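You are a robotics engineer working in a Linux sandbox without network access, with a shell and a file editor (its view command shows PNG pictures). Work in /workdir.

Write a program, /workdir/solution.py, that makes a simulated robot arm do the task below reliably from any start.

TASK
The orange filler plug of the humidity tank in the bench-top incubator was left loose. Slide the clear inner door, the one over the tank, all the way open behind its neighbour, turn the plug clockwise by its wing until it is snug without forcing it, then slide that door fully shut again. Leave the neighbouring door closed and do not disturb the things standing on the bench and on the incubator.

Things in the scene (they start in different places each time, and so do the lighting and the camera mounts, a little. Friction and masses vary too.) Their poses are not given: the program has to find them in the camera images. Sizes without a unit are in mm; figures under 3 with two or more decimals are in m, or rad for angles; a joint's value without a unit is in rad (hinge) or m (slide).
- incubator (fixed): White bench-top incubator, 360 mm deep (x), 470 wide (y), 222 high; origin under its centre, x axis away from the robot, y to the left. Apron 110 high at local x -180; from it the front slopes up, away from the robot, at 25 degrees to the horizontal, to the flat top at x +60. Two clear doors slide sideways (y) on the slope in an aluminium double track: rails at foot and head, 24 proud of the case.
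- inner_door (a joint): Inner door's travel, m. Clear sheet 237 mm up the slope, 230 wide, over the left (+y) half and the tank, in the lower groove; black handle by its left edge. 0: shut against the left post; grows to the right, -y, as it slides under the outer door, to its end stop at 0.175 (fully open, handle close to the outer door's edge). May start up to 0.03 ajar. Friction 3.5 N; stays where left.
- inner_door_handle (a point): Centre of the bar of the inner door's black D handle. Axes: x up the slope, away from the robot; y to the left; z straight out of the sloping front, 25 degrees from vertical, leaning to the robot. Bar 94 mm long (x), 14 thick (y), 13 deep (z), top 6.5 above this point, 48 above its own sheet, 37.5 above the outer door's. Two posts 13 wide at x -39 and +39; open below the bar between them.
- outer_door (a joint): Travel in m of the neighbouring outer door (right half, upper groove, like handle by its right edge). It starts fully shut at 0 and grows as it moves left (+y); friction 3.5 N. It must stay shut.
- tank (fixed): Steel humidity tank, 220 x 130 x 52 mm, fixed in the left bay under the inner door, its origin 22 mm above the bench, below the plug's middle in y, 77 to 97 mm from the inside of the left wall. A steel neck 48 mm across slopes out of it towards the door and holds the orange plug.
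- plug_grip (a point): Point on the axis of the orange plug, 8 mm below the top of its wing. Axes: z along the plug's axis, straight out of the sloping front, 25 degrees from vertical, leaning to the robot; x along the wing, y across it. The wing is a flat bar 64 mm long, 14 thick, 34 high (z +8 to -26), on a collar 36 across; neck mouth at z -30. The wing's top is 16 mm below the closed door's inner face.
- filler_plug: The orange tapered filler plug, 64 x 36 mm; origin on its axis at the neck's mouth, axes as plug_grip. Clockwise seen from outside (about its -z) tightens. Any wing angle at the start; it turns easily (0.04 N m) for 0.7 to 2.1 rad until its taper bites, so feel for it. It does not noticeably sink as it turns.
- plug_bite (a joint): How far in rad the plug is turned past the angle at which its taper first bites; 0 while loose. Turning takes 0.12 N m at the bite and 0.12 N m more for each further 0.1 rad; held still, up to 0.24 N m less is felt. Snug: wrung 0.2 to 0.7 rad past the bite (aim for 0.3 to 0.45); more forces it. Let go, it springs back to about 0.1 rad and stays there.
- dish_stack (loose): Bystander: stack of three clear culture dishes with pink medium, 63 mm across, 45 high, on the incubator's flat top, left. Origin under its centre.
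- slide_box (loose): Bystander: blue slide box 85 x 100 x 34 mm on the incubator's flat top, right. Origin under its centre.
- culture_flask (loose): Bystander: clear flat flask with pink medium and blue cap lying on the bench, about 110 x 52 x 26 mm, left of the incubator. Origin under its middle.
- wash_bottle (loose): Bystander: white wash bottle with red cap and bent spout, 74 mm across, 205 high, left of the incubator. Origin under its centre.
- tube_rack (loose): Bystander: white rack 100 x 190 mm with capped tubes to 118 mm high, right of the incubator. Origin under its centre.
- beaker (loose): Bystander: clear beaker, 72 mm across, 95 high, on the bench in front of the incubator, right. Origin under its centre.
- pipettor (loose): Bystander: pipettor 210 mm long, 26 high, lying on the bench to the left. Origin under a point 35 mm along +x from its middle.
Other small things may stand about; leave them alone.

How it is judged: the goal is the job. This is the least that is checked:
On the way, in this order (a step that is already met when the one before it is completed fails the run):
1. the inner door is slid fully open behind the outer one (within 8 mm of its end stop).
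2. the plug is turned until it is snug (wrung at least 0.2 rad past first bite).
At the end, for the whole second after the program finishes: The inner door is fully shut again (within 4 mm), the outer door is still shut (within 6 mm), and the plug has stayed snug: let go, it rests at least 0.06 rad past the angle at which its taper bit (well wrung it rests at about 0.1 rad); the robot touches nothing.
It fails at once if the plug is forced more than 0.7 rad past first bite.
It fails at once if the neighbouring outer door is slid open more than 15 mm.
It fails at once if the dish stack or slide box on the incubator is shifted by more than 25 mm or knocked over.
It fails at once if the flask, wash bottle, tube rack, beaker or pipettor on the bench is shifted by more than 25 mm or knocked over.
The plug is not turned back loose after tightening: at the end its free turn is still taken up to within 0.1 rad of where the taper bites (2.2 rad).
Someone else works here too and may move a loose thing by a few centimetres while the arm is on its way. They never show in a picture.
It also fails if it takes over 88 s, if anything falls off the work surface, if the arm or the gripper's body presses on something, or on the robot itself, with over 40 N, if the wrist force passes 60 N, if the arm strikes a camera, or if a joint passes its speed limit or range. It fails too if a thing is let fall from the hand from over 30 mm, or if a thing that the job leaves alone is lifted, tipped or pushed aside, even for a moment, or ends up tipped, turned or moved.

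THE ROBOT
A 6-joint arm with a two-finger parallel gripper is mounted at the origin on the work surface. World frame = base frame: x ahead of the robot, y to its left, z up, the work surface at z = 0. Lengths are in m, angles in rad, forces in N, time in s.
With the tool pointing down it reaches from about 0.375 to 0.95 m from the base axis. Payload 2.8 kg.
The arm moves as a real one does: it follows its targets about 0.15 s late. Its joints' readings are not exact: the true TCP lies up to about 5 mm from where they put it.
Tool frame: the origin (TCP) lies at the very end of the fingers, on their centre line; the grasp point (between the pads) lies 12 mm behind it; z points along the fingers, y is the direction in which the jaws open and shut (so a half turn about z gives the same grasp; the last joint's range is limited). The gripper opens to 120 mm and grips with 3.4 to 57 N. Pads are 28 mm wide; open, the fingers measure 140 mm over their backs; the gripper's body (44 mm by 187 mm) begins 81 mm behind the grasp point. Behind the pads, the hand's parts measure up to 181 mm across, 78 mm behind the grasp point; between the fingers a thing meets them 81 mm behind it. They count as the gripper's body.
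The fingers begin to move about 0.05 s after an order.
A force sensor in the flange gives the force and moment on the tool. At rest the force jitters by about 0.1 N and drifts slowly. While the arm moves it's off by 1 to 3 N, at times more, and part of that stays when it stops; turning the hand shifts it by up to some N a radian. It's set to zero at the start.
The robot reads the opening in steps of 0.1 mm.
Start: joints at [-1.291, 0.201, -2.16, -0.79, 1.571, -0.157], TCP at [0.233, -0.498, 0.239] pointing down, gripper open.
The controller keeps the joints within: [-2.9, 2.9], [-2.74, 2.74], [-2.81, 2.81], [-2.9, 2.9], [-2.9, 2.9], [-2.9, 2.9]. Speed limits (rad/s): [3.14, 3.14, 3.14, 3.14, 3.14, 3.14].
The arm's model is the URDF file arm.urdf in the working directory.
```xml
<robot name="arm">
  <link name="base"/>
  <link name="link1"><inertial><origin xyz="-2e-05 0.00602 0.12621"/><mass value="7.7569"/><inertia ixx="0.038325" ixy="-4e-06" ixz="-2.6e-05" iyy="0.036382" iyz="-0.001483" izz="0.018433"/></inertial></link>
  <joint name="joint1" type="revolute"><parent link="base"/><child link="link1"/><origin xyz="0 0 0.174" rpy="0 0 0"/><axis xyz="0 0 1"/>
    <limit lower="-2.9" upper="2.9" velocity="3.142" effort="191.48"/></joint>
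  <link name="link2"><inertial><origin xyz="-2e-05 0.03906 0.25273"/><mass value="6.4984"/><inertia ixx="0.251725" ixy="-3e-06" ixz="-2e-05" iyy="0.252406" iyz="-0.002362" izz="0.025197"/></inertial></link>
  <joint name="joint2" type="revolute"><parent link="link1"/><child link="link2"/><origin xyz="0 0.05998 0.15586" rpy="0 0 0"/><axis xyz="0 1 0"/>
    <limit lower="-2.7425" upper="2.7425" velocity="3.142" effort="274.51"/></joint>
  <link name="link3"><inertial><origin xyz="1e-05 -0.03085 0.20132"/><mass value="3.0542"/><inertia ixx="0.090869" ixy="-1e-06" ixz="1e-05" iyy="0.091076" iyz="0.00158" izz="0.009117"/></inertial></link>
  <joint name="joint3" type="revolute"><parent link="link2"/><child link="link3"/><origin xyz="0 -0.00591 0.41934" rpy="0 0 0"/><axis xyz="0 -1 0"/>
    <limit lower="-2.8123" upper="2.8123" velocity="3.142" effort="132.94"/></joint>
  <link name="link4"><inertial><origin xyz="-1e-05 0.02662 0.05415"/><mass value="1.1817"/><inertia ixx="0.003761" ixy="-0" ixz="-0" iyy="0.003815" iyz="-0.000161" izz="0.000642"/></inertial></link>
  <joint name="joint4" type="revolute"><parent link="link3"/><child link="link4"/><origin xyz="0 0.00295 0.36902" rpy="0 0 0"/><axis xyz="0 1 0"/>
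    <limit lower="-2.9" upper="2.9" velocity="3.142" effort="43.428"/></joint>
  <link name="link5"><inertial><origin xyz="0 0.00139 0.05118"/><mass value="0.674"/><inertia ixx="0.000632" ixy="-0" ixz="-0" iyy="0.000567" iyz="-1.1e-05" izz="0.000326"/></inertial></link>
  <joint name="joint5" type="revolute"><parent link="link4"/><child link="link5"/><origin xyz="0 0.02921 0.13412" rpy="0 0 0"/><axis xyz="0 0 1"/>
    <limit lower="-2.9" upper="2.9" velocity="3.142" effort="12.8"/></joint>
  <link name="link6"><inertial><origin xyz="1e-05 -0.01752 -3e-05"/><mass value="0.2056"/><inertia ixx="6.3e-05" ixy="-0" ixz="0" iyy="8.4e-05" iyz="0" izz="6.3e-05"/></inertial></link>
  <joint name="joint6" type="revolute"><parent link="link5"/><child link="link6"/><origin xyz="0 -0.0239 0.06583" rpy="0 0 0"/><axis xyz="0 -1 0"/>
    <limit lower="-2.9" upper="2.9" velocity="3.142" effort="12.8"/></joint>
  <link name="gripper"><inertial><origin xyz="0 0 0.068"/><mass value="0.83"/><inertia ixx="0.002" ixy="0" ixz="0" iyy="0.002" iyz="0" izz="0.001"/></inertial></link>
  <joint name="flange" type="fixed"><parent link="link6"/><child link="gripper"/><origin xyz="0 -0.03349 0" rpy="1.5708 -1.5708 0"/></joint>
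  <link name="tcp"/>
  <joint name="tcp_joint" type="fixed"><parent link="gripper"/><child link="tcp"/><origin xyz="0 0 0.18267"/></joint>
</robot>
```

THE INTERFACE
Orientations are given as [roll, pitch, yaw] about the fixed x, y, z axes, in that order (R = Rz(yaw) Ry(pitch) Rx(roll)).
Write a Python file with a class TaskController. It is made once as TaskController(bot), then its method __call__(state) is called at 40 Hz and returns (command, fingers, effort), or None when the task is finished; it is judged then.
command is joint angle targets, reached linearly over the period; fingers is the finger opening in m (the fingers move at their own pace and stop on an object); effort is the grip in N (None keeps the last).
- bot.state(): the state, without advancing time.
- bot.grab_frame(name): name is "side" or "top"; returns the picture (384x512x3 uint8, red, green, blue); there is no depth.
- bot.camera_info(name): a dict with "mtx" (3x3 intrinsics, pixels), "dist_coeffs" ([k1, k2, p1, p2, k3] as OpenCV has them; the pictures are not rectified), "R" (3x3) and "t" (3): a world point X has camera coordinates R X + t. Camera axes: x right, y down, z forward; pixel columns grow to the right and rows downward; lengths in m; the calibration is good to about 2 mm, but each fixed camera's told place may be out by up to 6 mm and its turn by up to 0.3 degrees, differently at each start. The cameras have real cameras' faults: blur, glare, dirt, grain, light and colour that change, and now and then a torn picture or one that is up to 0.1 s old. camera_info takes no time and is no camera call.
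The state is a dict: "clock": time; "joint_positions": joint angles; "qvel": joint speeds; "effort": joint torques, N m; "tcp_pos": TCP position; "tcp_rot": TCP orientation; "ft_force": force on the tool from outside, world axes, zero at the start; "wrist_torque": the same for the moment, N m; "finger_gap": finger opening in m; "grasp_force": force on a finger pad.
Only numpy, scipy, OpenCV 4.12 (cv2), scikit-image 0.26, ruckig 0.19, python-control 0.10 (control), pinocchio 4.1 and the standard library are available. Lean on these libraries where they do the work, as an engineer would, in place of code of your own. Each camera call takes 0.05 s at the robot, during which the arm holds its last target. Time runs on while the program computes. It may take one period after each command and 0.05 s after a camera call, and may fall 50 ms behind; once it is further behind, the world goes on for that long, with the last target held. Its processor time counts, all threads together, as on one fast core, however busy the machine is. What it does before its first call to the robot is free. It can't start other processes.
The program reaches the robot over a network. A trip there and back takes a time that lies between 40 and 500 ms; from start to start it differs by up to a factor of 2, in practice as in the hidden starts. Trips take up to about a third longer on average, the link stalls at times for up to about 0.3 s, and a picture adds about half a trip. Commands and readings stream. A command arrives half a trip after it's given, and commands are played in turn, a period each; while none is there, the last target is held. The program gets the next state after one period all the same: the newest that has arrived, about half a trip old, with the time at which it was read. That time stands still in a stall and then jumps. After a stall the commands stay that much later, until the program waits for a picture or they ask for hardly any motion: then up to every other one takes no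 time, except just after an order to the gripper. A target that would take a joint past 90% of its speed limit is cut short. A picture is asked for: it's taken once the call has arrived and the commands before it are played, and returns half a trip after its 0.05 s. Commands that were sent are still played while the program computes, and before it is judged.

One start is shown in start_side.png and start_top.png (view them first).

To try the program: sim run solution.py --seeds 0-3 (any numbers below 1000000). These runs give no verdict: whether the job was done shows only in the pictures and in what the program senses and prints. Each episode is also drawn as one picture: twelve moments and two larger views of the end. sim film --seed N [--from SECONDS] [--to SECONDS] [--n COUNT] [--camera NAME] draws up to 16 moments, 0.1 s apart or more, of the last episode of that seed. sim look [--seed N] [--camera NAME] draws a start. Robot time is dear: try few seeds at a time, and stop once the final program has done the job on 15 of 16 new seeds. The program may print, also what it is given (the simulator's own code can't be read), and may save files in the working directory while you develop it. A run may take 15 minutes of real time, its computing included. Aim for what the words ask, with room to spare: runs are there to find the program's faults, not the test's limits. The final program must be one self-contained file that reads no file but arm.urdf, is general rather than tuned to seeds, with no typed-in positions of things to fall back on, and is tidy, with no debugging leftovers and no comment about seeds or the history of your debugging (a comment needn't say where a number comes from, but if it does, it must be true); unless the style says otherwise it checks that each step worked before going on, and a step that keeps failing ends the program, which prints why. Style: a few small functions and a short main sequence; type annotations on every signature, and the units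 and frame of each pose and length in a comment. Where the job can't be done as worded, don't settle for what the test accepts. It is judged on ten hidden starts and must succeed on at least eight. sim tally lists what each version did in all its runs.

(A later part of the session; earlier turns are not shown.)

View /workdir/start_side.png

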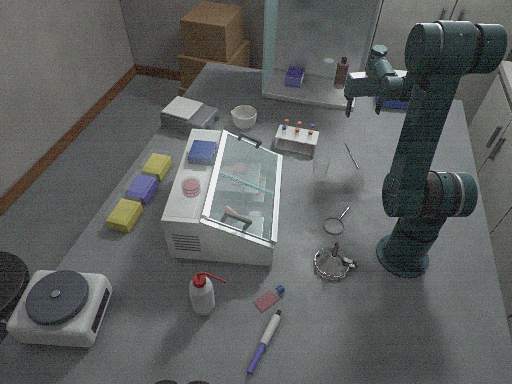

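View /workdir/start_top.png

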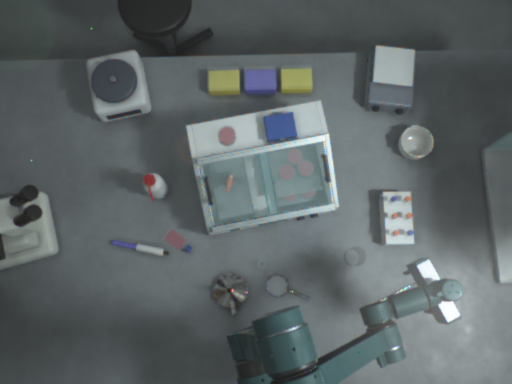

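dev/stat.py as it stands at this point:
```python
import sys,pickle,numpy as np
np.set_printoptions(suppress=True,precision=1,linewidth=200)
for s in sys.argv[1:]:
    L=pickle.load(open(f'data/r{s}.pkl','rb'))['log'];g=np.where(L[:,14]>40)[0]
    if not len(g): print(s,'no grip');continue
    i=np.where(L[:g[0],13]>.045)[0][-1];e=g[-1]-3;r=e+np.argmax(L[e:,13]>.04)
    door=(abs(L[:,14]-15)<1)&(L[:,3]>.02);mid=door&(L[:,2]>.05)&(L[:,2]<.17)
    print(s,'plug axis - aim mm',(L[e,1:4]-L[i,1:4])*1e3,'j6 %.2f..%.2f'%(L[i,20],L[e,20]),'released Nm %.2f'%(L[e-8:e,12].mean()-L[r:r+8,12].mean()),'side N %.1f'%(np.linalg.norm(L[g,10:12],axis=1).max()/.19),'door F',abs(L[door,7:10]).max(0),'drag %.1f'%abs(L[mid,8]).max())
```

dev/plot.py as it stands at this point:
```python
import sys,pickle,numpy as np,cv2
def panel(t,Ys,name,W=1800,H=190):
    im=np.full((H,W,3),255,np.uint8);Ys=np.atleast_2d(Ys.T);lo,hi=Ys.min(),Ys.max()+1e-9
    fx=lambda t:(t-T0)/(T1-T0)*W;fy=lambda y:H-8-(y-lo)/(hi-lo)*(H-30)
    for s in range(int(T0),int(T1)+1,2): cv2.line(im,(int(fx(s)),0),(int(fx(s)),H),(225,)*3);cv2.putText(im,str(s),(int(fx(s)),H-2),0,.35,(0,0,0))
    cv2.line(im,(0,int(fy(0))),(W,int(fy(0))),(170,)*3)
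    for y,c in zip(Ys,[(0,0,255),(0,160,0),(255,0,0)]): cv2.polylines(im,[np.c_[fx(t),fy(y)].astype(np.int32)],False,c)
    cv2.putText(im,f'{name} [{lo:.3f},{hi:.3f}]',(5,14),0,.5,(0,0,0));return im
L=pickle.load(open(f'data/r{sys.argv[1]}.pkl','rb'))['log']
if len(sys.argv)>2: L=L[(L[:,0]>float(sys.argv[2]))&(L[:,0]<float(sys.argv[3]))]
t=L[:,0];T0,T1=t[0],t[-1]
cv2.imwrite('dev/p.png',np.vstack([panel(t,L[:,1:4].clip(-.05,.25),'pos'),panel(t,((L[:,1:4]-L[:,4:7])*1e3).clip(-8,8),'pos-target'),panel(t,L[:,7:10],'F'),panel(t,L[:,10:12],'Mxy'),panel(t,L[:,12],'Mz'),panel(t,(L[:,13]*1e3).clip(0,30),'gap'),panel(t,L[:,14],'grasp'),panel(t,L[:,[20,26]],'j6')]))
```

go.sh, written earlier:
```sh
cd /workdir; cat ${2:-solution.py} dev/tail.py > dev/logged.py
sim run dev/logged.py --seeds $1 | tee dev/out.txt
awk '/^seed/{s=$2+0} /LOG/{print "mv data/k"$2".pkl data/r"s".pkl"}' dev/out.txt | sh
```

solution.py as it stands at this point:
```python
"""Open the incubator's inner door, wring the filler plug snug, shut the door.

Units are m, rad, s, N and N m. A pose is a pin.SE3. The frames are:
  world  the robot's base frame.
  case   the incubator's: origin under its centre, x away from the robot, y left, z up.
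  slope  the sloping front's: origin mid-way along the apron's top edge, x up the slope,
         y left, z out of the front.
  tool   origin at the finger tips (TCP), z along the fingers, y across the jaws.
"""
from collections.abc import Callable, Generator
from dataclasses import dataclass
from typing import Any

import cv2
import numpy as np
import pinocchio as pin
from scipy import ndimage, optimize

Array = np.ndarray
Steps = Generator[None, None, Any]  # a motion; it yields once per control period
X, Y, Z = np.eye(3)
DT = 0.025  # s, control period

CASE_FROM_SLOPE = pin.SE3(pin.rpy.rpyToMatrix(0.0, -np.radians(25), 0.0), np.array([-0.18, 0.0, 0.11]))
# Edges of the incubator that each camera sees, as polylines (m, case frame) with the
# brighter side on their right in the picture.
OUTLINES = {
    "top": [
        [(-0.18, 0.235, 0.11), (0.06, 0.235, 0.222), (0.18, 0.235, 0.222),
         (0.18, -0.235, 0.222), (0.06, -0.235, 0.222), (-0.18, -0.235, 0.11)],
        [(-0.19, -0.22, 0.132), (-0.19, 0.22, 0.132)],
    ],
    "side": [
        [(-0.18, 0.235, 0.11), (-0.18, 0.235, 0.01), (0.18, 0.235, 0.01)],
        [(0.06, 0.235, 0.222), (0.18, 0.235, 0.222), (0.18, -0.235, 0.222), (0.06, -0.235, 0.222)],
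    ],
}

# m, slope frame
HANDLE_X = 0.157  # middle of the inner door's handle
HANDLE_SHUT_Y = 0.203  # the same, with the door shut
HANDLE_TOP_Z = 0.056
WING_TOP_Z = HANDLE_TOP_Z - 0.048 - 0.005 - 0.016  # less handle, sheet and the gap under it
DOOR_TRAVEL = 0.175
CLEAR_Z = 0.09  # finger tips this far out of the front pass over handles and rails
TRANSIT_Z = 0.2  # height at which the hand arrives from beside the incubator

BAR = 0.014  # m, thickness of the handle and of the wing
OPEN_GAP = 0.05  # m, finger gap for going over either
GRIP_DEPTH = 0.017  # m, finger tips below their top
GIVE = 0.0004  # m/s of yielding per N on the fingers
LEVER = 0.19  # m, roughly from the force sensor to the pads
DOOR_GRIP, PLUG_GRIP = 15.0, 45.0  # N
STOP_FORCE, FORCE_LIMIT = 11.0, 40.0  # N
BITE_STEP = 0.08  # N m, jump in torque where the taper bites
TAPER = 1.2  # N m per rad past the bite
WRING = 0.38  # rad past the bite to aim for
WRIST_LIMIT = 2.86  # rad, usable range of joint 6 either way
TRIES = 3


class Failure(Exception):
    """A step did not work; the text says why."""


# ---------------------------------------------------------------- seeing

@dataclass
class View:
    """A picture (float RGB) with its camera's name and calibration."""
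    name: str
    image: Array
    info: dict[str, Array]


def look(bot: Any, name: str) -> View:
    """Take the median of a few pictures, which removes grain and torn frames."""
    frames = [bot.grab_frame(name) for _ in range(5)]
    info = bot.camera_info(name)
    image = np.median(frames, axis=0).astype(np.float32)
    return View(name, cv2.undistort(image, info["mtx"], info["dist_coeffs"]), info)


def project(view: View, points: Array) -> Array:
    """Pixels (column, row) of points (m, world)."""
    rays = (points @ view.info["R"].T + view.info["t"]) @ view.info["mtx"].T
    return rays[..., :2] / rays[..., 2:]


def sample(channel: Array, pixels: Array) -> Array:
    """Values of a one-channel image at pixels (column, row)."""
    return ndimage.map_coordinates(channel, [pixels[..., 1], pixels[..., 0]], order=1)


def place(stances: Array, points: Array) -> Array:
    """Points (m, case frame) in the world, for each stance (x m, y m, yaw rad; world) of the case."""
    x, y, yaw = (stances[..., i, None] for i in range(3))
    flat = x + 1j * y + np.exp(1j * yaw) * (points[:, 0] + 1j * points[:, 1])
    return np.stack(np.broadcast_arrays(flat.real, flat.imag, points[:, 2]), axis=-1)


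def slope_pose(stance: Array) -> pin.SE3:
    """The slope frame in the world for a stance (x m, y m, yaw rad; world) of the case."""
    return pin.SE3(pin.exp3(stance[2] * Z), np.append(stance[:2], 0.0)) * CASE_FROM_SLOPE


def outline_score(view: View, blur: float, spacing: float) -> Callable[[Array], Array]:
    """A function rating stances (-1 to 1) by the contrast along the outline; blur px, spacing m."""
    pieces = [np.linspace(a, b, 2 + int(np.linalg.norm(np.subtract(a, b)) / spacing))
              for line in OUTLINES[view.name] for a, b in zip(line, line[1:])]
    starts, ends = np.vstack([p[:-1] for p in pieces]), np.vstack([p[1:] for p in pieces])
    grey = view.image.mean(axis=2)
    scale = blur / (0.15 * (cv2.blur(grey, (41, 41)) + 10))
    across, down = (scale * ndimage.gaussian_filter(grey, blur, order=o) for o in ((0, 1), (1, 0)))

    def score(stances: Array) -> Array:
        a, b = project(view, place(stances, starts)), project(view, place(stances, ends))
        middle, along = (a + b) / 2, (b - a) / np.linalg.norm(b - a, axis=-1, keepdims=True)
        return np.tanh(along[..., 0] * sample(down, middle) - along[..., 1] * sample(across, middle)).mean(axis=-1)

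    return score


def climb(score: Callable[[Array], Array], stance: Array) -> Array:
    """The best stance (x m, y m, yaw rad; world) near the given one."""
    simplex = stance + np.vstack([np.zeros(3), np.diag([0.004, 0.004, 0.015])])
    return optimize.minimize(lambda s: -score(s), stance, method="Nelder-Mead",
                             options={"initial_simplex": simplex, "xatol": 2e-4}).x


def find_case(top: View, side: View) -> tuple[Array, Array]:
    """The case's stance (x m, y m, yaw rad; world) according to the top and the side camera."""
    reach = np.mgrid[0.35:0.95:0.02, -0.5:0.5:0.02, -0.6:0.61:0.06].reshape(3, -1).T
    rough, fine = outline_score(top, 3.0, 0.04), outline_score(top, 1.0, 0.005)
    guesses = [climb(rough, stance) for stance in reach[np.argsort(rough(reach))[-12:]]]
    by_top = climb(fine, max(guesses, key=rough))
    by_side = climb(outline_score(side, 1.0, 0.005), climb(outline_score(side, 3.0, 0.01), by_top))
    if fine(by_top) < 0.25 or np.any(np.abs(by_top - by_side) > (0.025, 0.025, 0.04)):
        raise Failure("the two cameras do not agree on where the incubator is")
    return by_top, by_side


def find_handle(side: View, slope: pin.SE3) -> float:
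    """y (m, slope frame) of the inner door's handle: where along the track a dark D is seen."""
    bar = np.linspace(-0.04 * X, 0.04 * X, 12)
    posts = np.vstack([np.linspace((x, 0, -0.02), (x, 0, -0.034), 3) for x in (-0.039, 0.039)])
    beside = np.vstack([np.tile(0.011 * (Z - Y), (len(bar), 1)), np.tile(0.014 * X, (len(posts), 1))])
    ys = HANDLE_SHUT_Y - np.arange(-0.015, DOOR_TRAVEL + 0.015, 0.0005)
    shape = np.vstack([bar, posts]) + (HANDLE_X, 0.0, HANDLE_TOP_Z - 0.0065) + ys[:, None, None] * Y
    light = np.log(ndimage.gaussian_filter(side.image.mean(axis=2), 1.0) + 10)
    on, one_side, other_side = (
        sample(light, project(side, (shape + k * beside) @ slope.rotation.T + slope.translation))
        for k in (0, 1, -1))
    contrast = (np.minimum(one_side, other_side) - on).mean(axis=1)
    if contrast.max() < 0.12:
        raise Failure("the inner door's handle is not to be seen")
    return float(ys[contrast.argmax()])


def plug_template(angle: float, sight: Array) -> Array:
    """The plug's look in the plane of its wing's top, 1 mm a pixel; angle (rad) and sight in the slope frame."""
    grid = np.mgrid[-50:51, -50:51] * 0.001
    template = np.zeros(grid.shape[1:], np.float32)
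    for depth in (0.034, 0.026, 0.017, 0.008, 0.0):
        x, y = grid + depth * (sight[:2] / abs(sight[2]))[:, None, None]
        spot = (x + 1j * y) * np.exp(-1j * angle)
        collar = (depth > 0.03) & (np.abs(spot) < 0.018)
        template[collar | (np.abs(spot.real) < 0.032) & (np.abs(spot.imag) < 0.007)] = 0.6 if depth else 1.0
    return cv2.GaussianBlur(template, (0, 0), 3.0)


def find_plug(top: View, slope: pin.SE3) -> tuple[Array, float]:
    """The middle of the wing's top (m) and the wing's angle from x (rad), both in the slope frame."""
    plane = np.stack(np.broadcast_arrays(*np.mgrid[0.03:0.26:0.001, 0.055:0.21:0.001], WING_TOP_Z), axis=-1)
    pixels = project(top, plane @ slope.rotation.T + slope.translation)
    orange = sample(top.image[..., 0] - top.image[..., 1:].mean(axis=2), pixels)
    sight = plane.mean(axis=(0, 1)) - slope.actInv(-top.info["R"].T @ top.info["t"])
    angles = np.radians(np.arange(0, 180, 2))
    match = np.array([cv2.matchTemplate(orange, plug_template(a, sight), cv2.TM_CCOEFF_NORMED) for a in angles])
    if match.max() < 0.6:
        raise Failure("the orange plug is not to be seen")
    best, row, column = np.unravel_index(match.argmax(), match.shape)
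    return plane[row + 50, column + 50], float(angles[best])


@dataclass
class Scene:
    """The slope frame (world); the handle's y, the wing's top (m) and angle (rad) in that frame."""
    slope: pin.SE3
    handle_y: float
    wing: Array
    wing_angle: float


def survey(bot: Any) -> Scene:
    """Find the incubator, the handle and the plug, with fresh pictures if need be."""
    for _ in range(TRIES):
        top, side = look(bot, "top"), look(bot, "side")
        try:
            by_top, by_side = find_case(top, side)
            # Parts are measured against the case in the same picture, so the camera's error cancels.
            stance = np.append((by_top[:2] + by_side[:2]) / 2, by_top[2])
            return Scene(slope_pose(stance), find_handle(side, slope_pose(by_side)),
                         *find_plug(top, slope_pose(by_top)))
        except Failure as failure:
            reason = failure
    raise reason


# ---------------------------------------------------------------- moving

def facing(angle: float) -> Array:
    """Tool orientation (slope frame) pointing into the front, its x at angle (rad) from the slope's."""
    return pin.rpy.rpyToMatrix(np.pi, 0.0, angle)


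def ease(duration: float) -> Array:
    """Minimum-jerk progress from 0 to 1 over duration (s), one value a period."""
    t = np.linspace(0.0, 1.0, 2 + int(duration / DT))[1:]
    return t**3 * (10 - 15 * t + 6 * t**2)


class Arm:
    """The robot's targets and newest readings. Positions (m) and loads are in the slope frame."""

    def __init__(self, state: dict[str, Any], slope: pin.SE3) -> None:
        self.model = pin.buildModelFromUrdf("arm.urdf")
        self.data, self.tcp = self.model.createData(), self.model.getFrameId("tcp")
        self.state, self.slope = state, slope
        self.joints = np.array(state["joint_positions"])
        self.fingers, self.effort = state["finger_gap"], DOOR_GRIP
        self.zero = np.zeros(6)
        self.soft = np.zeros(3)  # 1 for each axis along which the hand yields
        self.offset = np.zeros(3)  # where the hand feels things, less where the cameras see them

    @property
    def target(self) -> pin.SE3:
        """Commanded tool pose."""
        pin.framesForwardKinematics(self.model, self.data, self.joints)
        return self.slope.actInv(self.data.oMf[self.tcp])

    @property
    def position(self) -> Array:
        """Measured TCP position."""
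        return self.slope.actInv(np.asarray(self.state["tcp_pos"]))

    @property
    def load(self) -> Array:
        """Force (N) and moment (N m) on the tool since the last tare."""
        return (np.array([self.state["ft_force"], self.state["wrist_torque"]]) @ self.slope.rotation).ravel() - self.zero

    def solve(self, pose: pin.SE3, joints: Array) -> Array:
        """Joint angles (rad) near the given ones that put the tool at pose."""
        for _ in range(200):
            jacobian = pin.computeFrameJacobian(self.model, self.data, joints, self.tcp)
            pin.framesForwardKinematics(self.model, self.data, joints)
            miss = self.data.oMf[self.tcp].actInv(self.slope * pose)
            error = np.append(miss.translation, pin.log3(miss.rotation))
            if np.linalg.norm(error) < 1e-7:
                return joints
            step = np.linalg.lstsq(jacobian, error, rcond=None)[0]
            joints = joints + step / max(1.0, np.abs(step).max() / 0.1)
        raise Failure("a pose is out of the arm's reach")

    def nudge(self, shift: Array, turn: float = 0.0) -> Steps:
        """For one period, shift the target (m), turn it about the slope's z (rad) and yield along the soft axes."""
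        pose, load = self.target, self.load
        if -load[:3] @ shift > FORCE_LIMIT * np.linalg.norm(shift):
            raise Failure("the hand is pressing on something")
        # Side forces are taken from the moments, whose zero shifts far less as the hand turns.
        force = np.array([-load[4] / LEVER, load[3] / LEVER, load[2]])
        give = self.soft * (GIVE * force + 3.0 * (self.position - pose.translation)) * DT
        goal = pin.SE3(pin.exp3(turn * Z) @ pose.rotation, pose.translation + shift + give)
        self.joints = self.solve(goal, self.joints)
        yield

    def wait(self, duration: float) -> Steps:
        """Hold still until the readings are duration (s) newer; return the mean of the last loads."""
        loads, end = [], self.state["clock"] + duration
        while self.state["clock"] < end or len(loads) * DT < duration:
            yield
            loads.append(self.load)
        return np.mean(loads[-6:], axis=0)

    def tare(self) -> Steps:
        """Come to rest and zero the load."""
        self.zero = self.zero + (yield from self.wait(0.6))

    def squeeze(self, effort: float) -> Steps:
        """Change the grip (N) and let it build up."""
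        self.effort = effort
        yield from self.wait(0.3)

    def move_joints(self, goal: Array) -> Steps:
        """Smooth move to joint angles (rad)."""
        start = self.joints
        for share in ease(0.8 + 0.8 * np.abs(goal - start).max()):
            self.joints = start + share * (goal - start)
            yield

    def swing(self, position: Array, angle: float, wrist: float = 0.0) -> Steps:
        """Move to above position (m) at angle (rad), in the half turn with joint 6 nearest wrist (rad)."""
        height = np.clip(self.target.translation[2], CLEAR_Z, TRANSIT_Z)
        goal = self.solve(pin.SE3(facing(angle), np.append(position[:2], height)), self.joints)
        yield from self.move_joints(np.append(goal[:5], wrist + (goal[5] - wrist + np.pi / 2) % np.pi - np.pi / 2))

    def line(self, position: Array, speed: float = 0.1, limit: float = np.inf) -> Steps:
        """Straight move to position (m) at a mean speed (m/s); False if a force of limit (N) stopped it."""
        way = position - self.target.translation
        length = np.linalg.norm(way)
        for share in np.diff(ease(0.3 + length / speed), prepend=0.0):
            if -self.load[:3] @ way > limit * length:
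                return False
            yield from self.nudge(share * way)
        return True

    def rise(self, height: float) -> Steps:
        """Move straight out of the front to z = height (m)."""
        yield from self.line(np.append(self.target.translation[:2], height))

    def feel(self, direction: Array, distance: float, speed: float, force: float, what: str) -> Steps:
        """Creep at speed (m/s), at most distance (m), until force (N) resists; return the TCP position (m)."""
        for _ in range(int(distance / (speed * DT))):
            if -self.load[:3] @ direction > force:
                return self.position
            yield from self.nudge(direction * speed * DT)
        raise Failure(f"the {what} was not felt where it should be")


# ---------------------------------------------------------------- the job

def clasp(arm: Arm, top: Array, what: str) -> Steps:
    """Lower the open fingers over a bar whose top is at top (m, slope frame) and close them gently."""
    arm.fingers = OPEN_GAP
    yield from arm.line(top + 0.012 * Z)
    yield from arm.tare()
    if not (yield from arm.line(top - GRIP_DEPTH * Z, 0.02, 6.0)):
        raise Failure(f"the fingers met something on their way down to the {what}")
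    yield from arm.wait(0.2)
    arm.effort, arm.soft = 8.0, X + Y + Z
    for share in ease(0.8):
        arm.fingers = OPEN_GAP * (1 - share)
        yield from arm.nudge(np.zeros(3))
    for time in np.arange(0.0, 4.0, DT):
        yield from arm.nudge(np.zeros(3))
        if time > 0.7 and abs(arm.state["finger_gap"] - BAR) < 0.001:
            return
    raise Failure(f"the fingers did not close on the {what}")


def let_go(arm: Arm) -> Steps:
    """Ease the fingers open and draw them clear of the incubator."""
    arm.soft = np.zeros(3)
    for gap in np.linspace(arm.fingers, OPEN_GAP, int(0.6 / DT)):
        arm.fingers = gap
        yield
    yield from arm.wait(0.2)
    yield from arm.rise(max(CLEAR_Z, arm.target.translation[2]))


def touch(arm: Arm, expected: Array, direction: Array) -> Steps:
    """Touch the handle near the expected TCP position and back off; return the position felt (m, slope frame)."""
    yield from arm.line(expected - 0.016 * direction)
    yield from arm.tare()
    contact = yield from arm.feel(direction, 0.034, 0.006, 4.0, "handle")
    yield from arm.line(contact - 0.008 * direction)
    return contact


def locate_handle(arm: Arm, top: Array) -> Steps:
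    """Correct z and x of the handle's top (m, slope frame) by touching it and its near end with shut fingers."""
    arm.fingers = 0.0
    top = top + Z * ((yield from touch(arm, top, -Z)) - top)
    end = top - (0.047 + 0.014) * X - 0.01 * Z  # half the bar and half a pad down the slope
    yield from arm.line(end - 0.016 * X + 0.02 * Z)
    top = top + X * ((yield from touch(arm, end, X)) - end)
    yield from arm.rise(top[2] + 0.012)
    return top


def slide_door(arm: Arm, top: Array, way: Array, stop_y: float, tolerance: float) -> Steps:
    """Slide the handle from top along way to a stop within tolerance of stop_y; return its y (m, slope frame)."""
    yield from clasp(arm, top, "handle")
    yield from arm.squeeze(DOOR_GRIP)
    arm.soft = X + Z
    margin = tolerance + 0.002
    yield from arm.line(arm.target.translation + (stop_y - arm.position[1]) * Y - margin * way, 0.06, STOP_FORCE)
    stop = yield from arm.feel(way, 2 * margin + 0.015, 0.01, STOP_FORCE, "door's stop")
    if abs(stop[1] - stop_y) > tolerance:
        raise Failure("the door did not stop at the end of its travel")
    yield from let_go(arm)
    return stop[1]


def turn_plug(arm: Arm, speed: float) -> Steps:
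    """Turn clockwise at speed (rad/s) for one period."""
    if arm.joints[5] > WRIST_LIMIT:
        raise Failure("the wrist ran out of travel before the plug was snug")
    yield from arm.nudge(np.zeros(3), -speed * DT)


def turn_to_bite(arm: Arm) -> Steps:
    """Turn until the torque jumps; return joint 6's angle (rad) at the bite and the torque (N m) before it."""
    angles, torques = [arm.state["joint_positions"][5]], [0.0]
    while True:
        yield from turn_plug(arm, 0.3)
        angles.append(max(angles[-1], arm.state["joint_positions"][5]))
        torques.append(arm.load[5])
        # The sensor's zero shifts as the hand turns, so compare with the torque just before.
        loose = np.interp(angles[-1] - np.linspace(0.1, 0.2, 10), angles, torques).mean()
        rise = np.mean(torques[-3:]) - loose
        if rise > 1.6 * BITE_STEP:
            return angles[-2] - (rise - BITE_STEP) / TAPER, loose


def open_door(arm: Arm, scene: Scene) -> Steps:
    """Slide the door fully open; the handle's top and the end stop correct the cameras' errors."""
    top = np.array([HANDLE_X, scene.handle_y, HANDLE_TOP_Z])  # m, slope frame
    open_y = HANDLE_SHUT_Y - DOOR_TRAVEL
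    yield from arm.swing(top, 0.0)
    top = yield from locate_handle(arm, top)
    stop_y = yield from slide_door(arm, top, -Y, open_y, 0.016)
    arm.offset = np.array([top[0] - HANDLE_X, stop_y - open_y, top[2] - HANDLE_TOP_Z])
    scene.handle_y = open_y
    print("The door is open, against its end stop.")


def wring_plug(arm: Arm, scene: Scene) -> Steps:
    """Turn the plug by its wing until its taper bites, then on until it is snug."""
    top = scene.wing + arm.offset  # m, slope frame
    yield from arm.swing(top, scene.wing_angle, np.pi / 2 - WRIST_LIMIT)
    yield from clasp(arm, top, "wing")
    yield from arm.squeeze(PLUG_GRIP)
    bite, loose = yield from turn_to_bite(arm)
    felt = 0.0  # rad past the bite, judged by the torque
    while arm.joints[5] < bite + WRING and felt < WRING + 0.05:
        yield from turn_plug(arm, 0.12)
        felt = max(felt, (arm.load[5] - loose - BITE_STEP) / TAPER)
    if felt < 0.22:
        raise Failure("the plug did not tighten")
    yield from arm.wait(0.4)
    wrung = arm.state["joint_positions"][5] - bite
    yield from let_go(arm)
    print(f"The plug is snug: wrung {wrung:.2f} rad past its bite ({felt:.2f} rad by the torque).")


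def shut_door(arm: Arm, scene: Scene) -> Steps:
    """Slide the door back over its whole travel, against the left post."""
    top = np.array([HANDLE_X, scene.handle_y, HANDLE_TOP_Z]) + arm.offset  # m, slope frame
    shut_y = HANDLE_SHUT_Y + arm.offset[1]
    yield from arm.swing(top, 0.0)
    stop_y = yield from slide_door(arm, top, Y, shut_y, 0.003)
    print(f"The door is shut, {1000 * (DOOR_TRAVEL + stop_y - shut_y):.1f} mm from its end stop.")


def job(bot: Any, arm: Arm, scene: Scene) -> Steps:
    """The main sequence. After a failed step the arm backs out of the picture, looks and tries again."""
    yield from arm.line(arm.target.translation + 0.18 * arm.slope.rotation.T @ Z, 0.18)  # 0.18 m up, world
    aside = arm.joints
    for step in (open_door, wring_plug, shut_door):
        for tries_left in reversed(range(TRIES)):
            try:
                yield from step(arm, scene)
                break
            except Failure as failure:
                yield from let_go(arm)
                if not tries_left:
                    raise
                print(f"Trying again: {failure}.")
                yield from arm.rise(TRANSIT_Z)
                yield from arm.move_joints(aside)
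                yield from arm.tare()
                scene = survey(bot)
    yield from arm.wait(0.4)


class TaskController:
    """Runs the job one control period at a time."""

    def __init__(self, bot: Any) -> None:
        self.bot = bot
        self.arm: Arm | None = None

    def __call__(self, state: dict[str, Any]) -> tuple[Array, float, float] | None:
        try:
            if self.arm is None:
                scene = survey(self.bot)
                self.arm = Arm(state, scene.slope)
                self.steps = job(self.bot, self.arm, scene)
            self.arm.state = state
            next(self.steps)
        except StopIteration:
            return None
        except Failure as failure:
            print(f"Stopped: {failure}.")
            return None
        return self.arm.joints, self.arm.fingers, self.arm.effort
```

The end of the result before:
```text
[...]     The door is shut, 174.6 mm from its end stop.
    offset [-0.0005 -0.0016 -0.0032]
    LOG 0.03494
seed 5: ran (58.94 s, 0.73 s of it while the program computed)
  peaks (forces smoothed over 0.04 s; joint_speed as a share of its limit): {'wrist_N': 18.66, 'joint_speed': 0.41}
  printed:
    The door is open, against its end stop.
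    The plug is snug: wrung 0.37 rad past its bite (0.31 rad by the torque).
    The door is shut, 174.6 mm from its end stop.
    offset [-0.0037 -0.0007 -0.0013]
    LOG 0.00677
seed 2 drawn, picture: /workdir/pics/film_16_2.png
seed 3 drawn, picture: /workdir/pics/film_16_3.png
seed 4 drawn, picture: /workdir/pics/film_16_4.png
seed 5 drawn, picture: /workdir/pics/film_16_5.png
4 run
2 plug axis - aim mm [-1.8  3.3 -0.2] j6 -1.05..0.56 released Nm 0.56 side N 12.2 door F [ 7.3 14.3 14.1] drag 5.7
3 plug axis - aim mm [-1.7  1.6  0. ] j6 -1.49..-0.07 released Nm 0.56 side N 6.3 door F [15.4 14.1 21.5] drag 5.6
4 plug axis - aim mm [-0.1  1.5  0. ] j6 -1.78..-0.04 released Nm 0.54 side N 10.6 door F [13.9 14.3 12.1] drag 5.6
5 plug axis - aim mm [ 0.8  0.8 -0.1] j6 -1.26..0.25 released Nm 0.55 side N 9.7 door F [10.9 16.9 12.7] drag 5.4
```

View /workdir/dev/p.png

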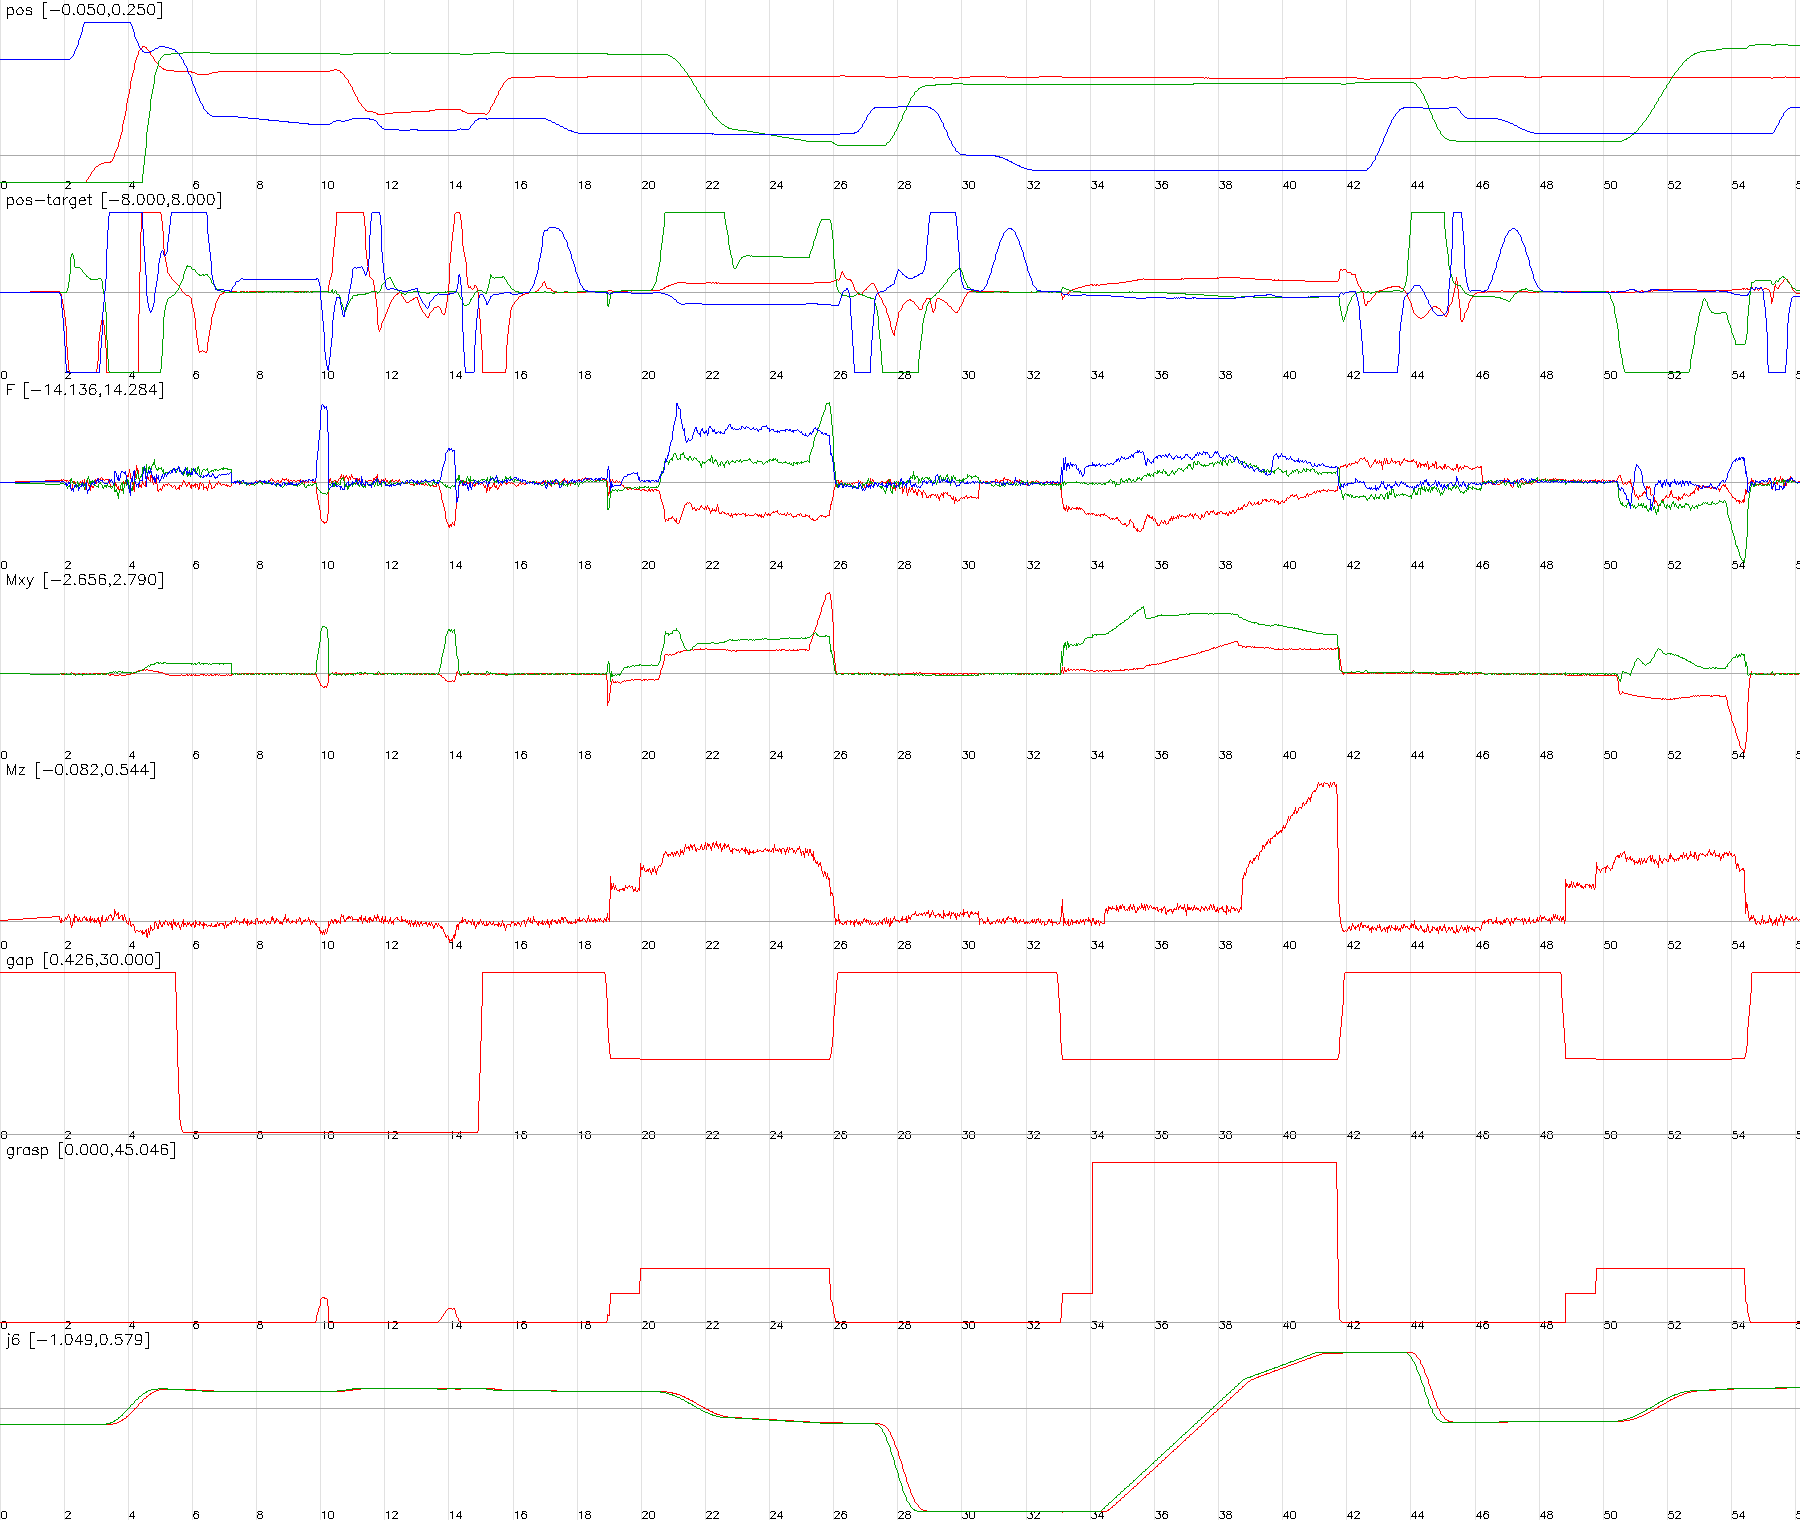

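```bash
cd /workdir; python3 - <<'E'
s=open('solution.py').read()
def rep(a,b):
    global s
    assert s.count(a)==1,a
    s=s.replace(a,b)
rep("(GIVE * force + 3.0 * (self.position - pose.translation)) * DT","GIVE * force * DT")
rep("GIVE = 0.0004","GIVE = 0.00025")
rep("HANDLE_SHUT_Y = 0.203","HANDLE_SHUT_Y = 0.202")
rep('''direction: Array) -> Steps:
    """Touch the handle near the expected TCP position and back off; return the position felt (m, slope frame)."""
    yield from arm.line(expected - 0.016 * direction)''','''direction: Array, doubt: float) -> Steps:
    """Touch the handle within doubt of the expected TCP position; return the position felt (m, slope frame)."""
    yield from arm.line(expected - doubt * direction)''')
rep("direction, 0.034, 0.006","direction, 2 * doubt, 0.006")
rep("touch(arm, top, -Z)","touch(arm, top, -Z, 0.015)")
rep("end - 0.016 * X","end - 0.024 * X")
rep("touch(arm, end, X)","touch(arm, end, X, 0.024)")
open('solution.py','w').write(s)
# development-only: re-grip near the expected rest angle and turn on a little
rep('''    print(f"The plug is snug''','''    yield from arm.move_joints(np.append(arm.joints[:5], arm.joints[5] - wrung + 0.09))
    yield from clasp(arm, top, "wing")
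    yield from arm.squeeze(PLUG_GRIP)
    rec = []
    for _ in range(120):
        yield from turn_plug(arm, 0.04); rec.append((arm.state["joint_positions"][5] - bite, arm.load[5]))
    print(np.array(rec).reshape(-1, 8, 2).mean(1).T.round(3))
    yield from let_go(arm)
    print(f"The plug is snug''')
rep('''    wrung = arm.state["joint_positions"][5] - bite
    yield from let_go(arm)
''','''    wrung = arm.state["joint_positions"][5] - bite
    R = arm.target.rotation; held = np.arctan2(R[1, 0], R[0, 0])
    yield from let_go(arm)
    q = arm.joints
    yield from arm.rise(0.22); q2 = arm.joints
    yield from arm.move_joints(q2 - np.array([0.9, 0, 0, 0, 0, 0])); yield from arm.wait(0.3)
    seen = survey(BOT[0]).wing_angle
    print("rest past bite by camera", wrung - ((seen - held + np.pi / 2) % np.pi - np.pi / 2))
    yield from arm.move_joints(q2); yield from arm.move_joints(q)
''')
rep("        self.bot = bot\n","        self.bot = bot; BOT.append(bot)\n");rep("TRIES = 3","TRIES = 3; BOT = []")
open('dev/regrip.py','w').write(s)
E
bash dev/go.sh 6-8 dev/regrip.py; python3 dev/stat.py 6 7 8; python3 dev/plot.py 6
```

View /workdir/dev/p.png

```text
seed 6: ran (81.39 s, 1.24 s of it while the program computed)
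  peaks (forces smoothed over 0.04 s; joint_speed as a share of its limit): {'wrist_N': 23.1, 'joint_speed': 0.41}
  printed:
    The door is open, against its end stop.
    rest past bite by camera 0.17897767562982275
    [[0.084 0.09  0.098 0.106 0.115 0.123 0.132 0.139 0.148 0.157 0.166 0.174
      0.183 0.191 0.2  ]
     [0.048 0.056 0.06  0.06  0.068 0.069 0.108 0.255 0.267 0.279 0.265 0.272
      0.289 0.304 0.297]]
    The plug is snug: wrung 0.38 rad past its bite (0.33 rad by the torque).
    The door is shut, 174.6 mm from its end stop.
    offset [-0.0044  0.0013 -0.0013]
    LOG 0.02552
seed 7: ran (83.86 s, 1.2 s of it while the program computed)
  peaks (forces smoothed over 0.04 s; joint_speed as a share of its limit): {'wrist_N': 16.94, 'joint_speed': 0.48}
  printed:
    The door is open, against its end stop.
    rest past bite by camera 0.07952853074106392
    [[0.093 0.097 0.105 0.113 0.121 0.13  0.138 0.147 0.155 0.164 0.172 0.182
      0.192 0.201 0.209]
     [0.089 0.247 0.268 0.276 0.286 0.294 0.303 0.312 0.326 0.333 0.34  0.344
      0.351 0.36  0.376]]
    The plug is snug: wrung 0.37 rad past its bite (0.30 rad by the torque).
    The door is shut, 174.6 mm from its end stop.
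    offset [-0.006  -0.0003 -0.0008]
    LOG 0.00843
seed 8: ran (79.38 s, 1.12 s of it while the program computed)
  peaks (forces smoothed over 0.04 s; joint_speed as a share of its limit): {'wrist_N': 22.8, 'joint_speed': 0.43}
  printed:
    The door is open, against its end stop.
    rest past bite by camera 0.10534756818554569
    [[0.089 0.094 0.102 0.111 0.119 0.128 0.136 0.145 0.153 0.161 0.169 0.177
      0.185 0.193 0.201]
     [0.041 0.047 0.204 0.23  0.243 0.259 0.268 0.274 0.28  0.298 0.309 0.319
      0.322 0.333 0.339]]
    The plug is snug: wrung 0.38 rad past its bite (0.36 rad by the torque).
    The door is shut, 174.6 mm from its end stop.
    offset [-0.002   0.0088 -0.0022]
    LOG 0.04361
seed 6 drawn, picture: /workdir/pics/film_19_6.png
seed 7 drawn, picture: /workdir/pics/film_19_7.png
seed 8 drawn, picture: /workdir/pics/film_19_8.png
3 run
6 plug axis - aim mm [ 0.5  4.6 -0. ] j6 -1.55..0.34 released Nm 0.27 side N 12.7 door F [13.4 14.9 19.9] drag 5.6
7 plug axis - aim mm [-0.   1.4  0.1] j6 -1.92..0.42 released Nm 0.38 side N 9.8 door F [ 6.1 14.7 12.7] drag 5.7
8 plug axis - aim mm [0.1 1.7 0.1] j6 -1.02..0.27 released Nm 0.36 side N 7.8 door F [13.9 14.2 19.8] drag 5.1
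```

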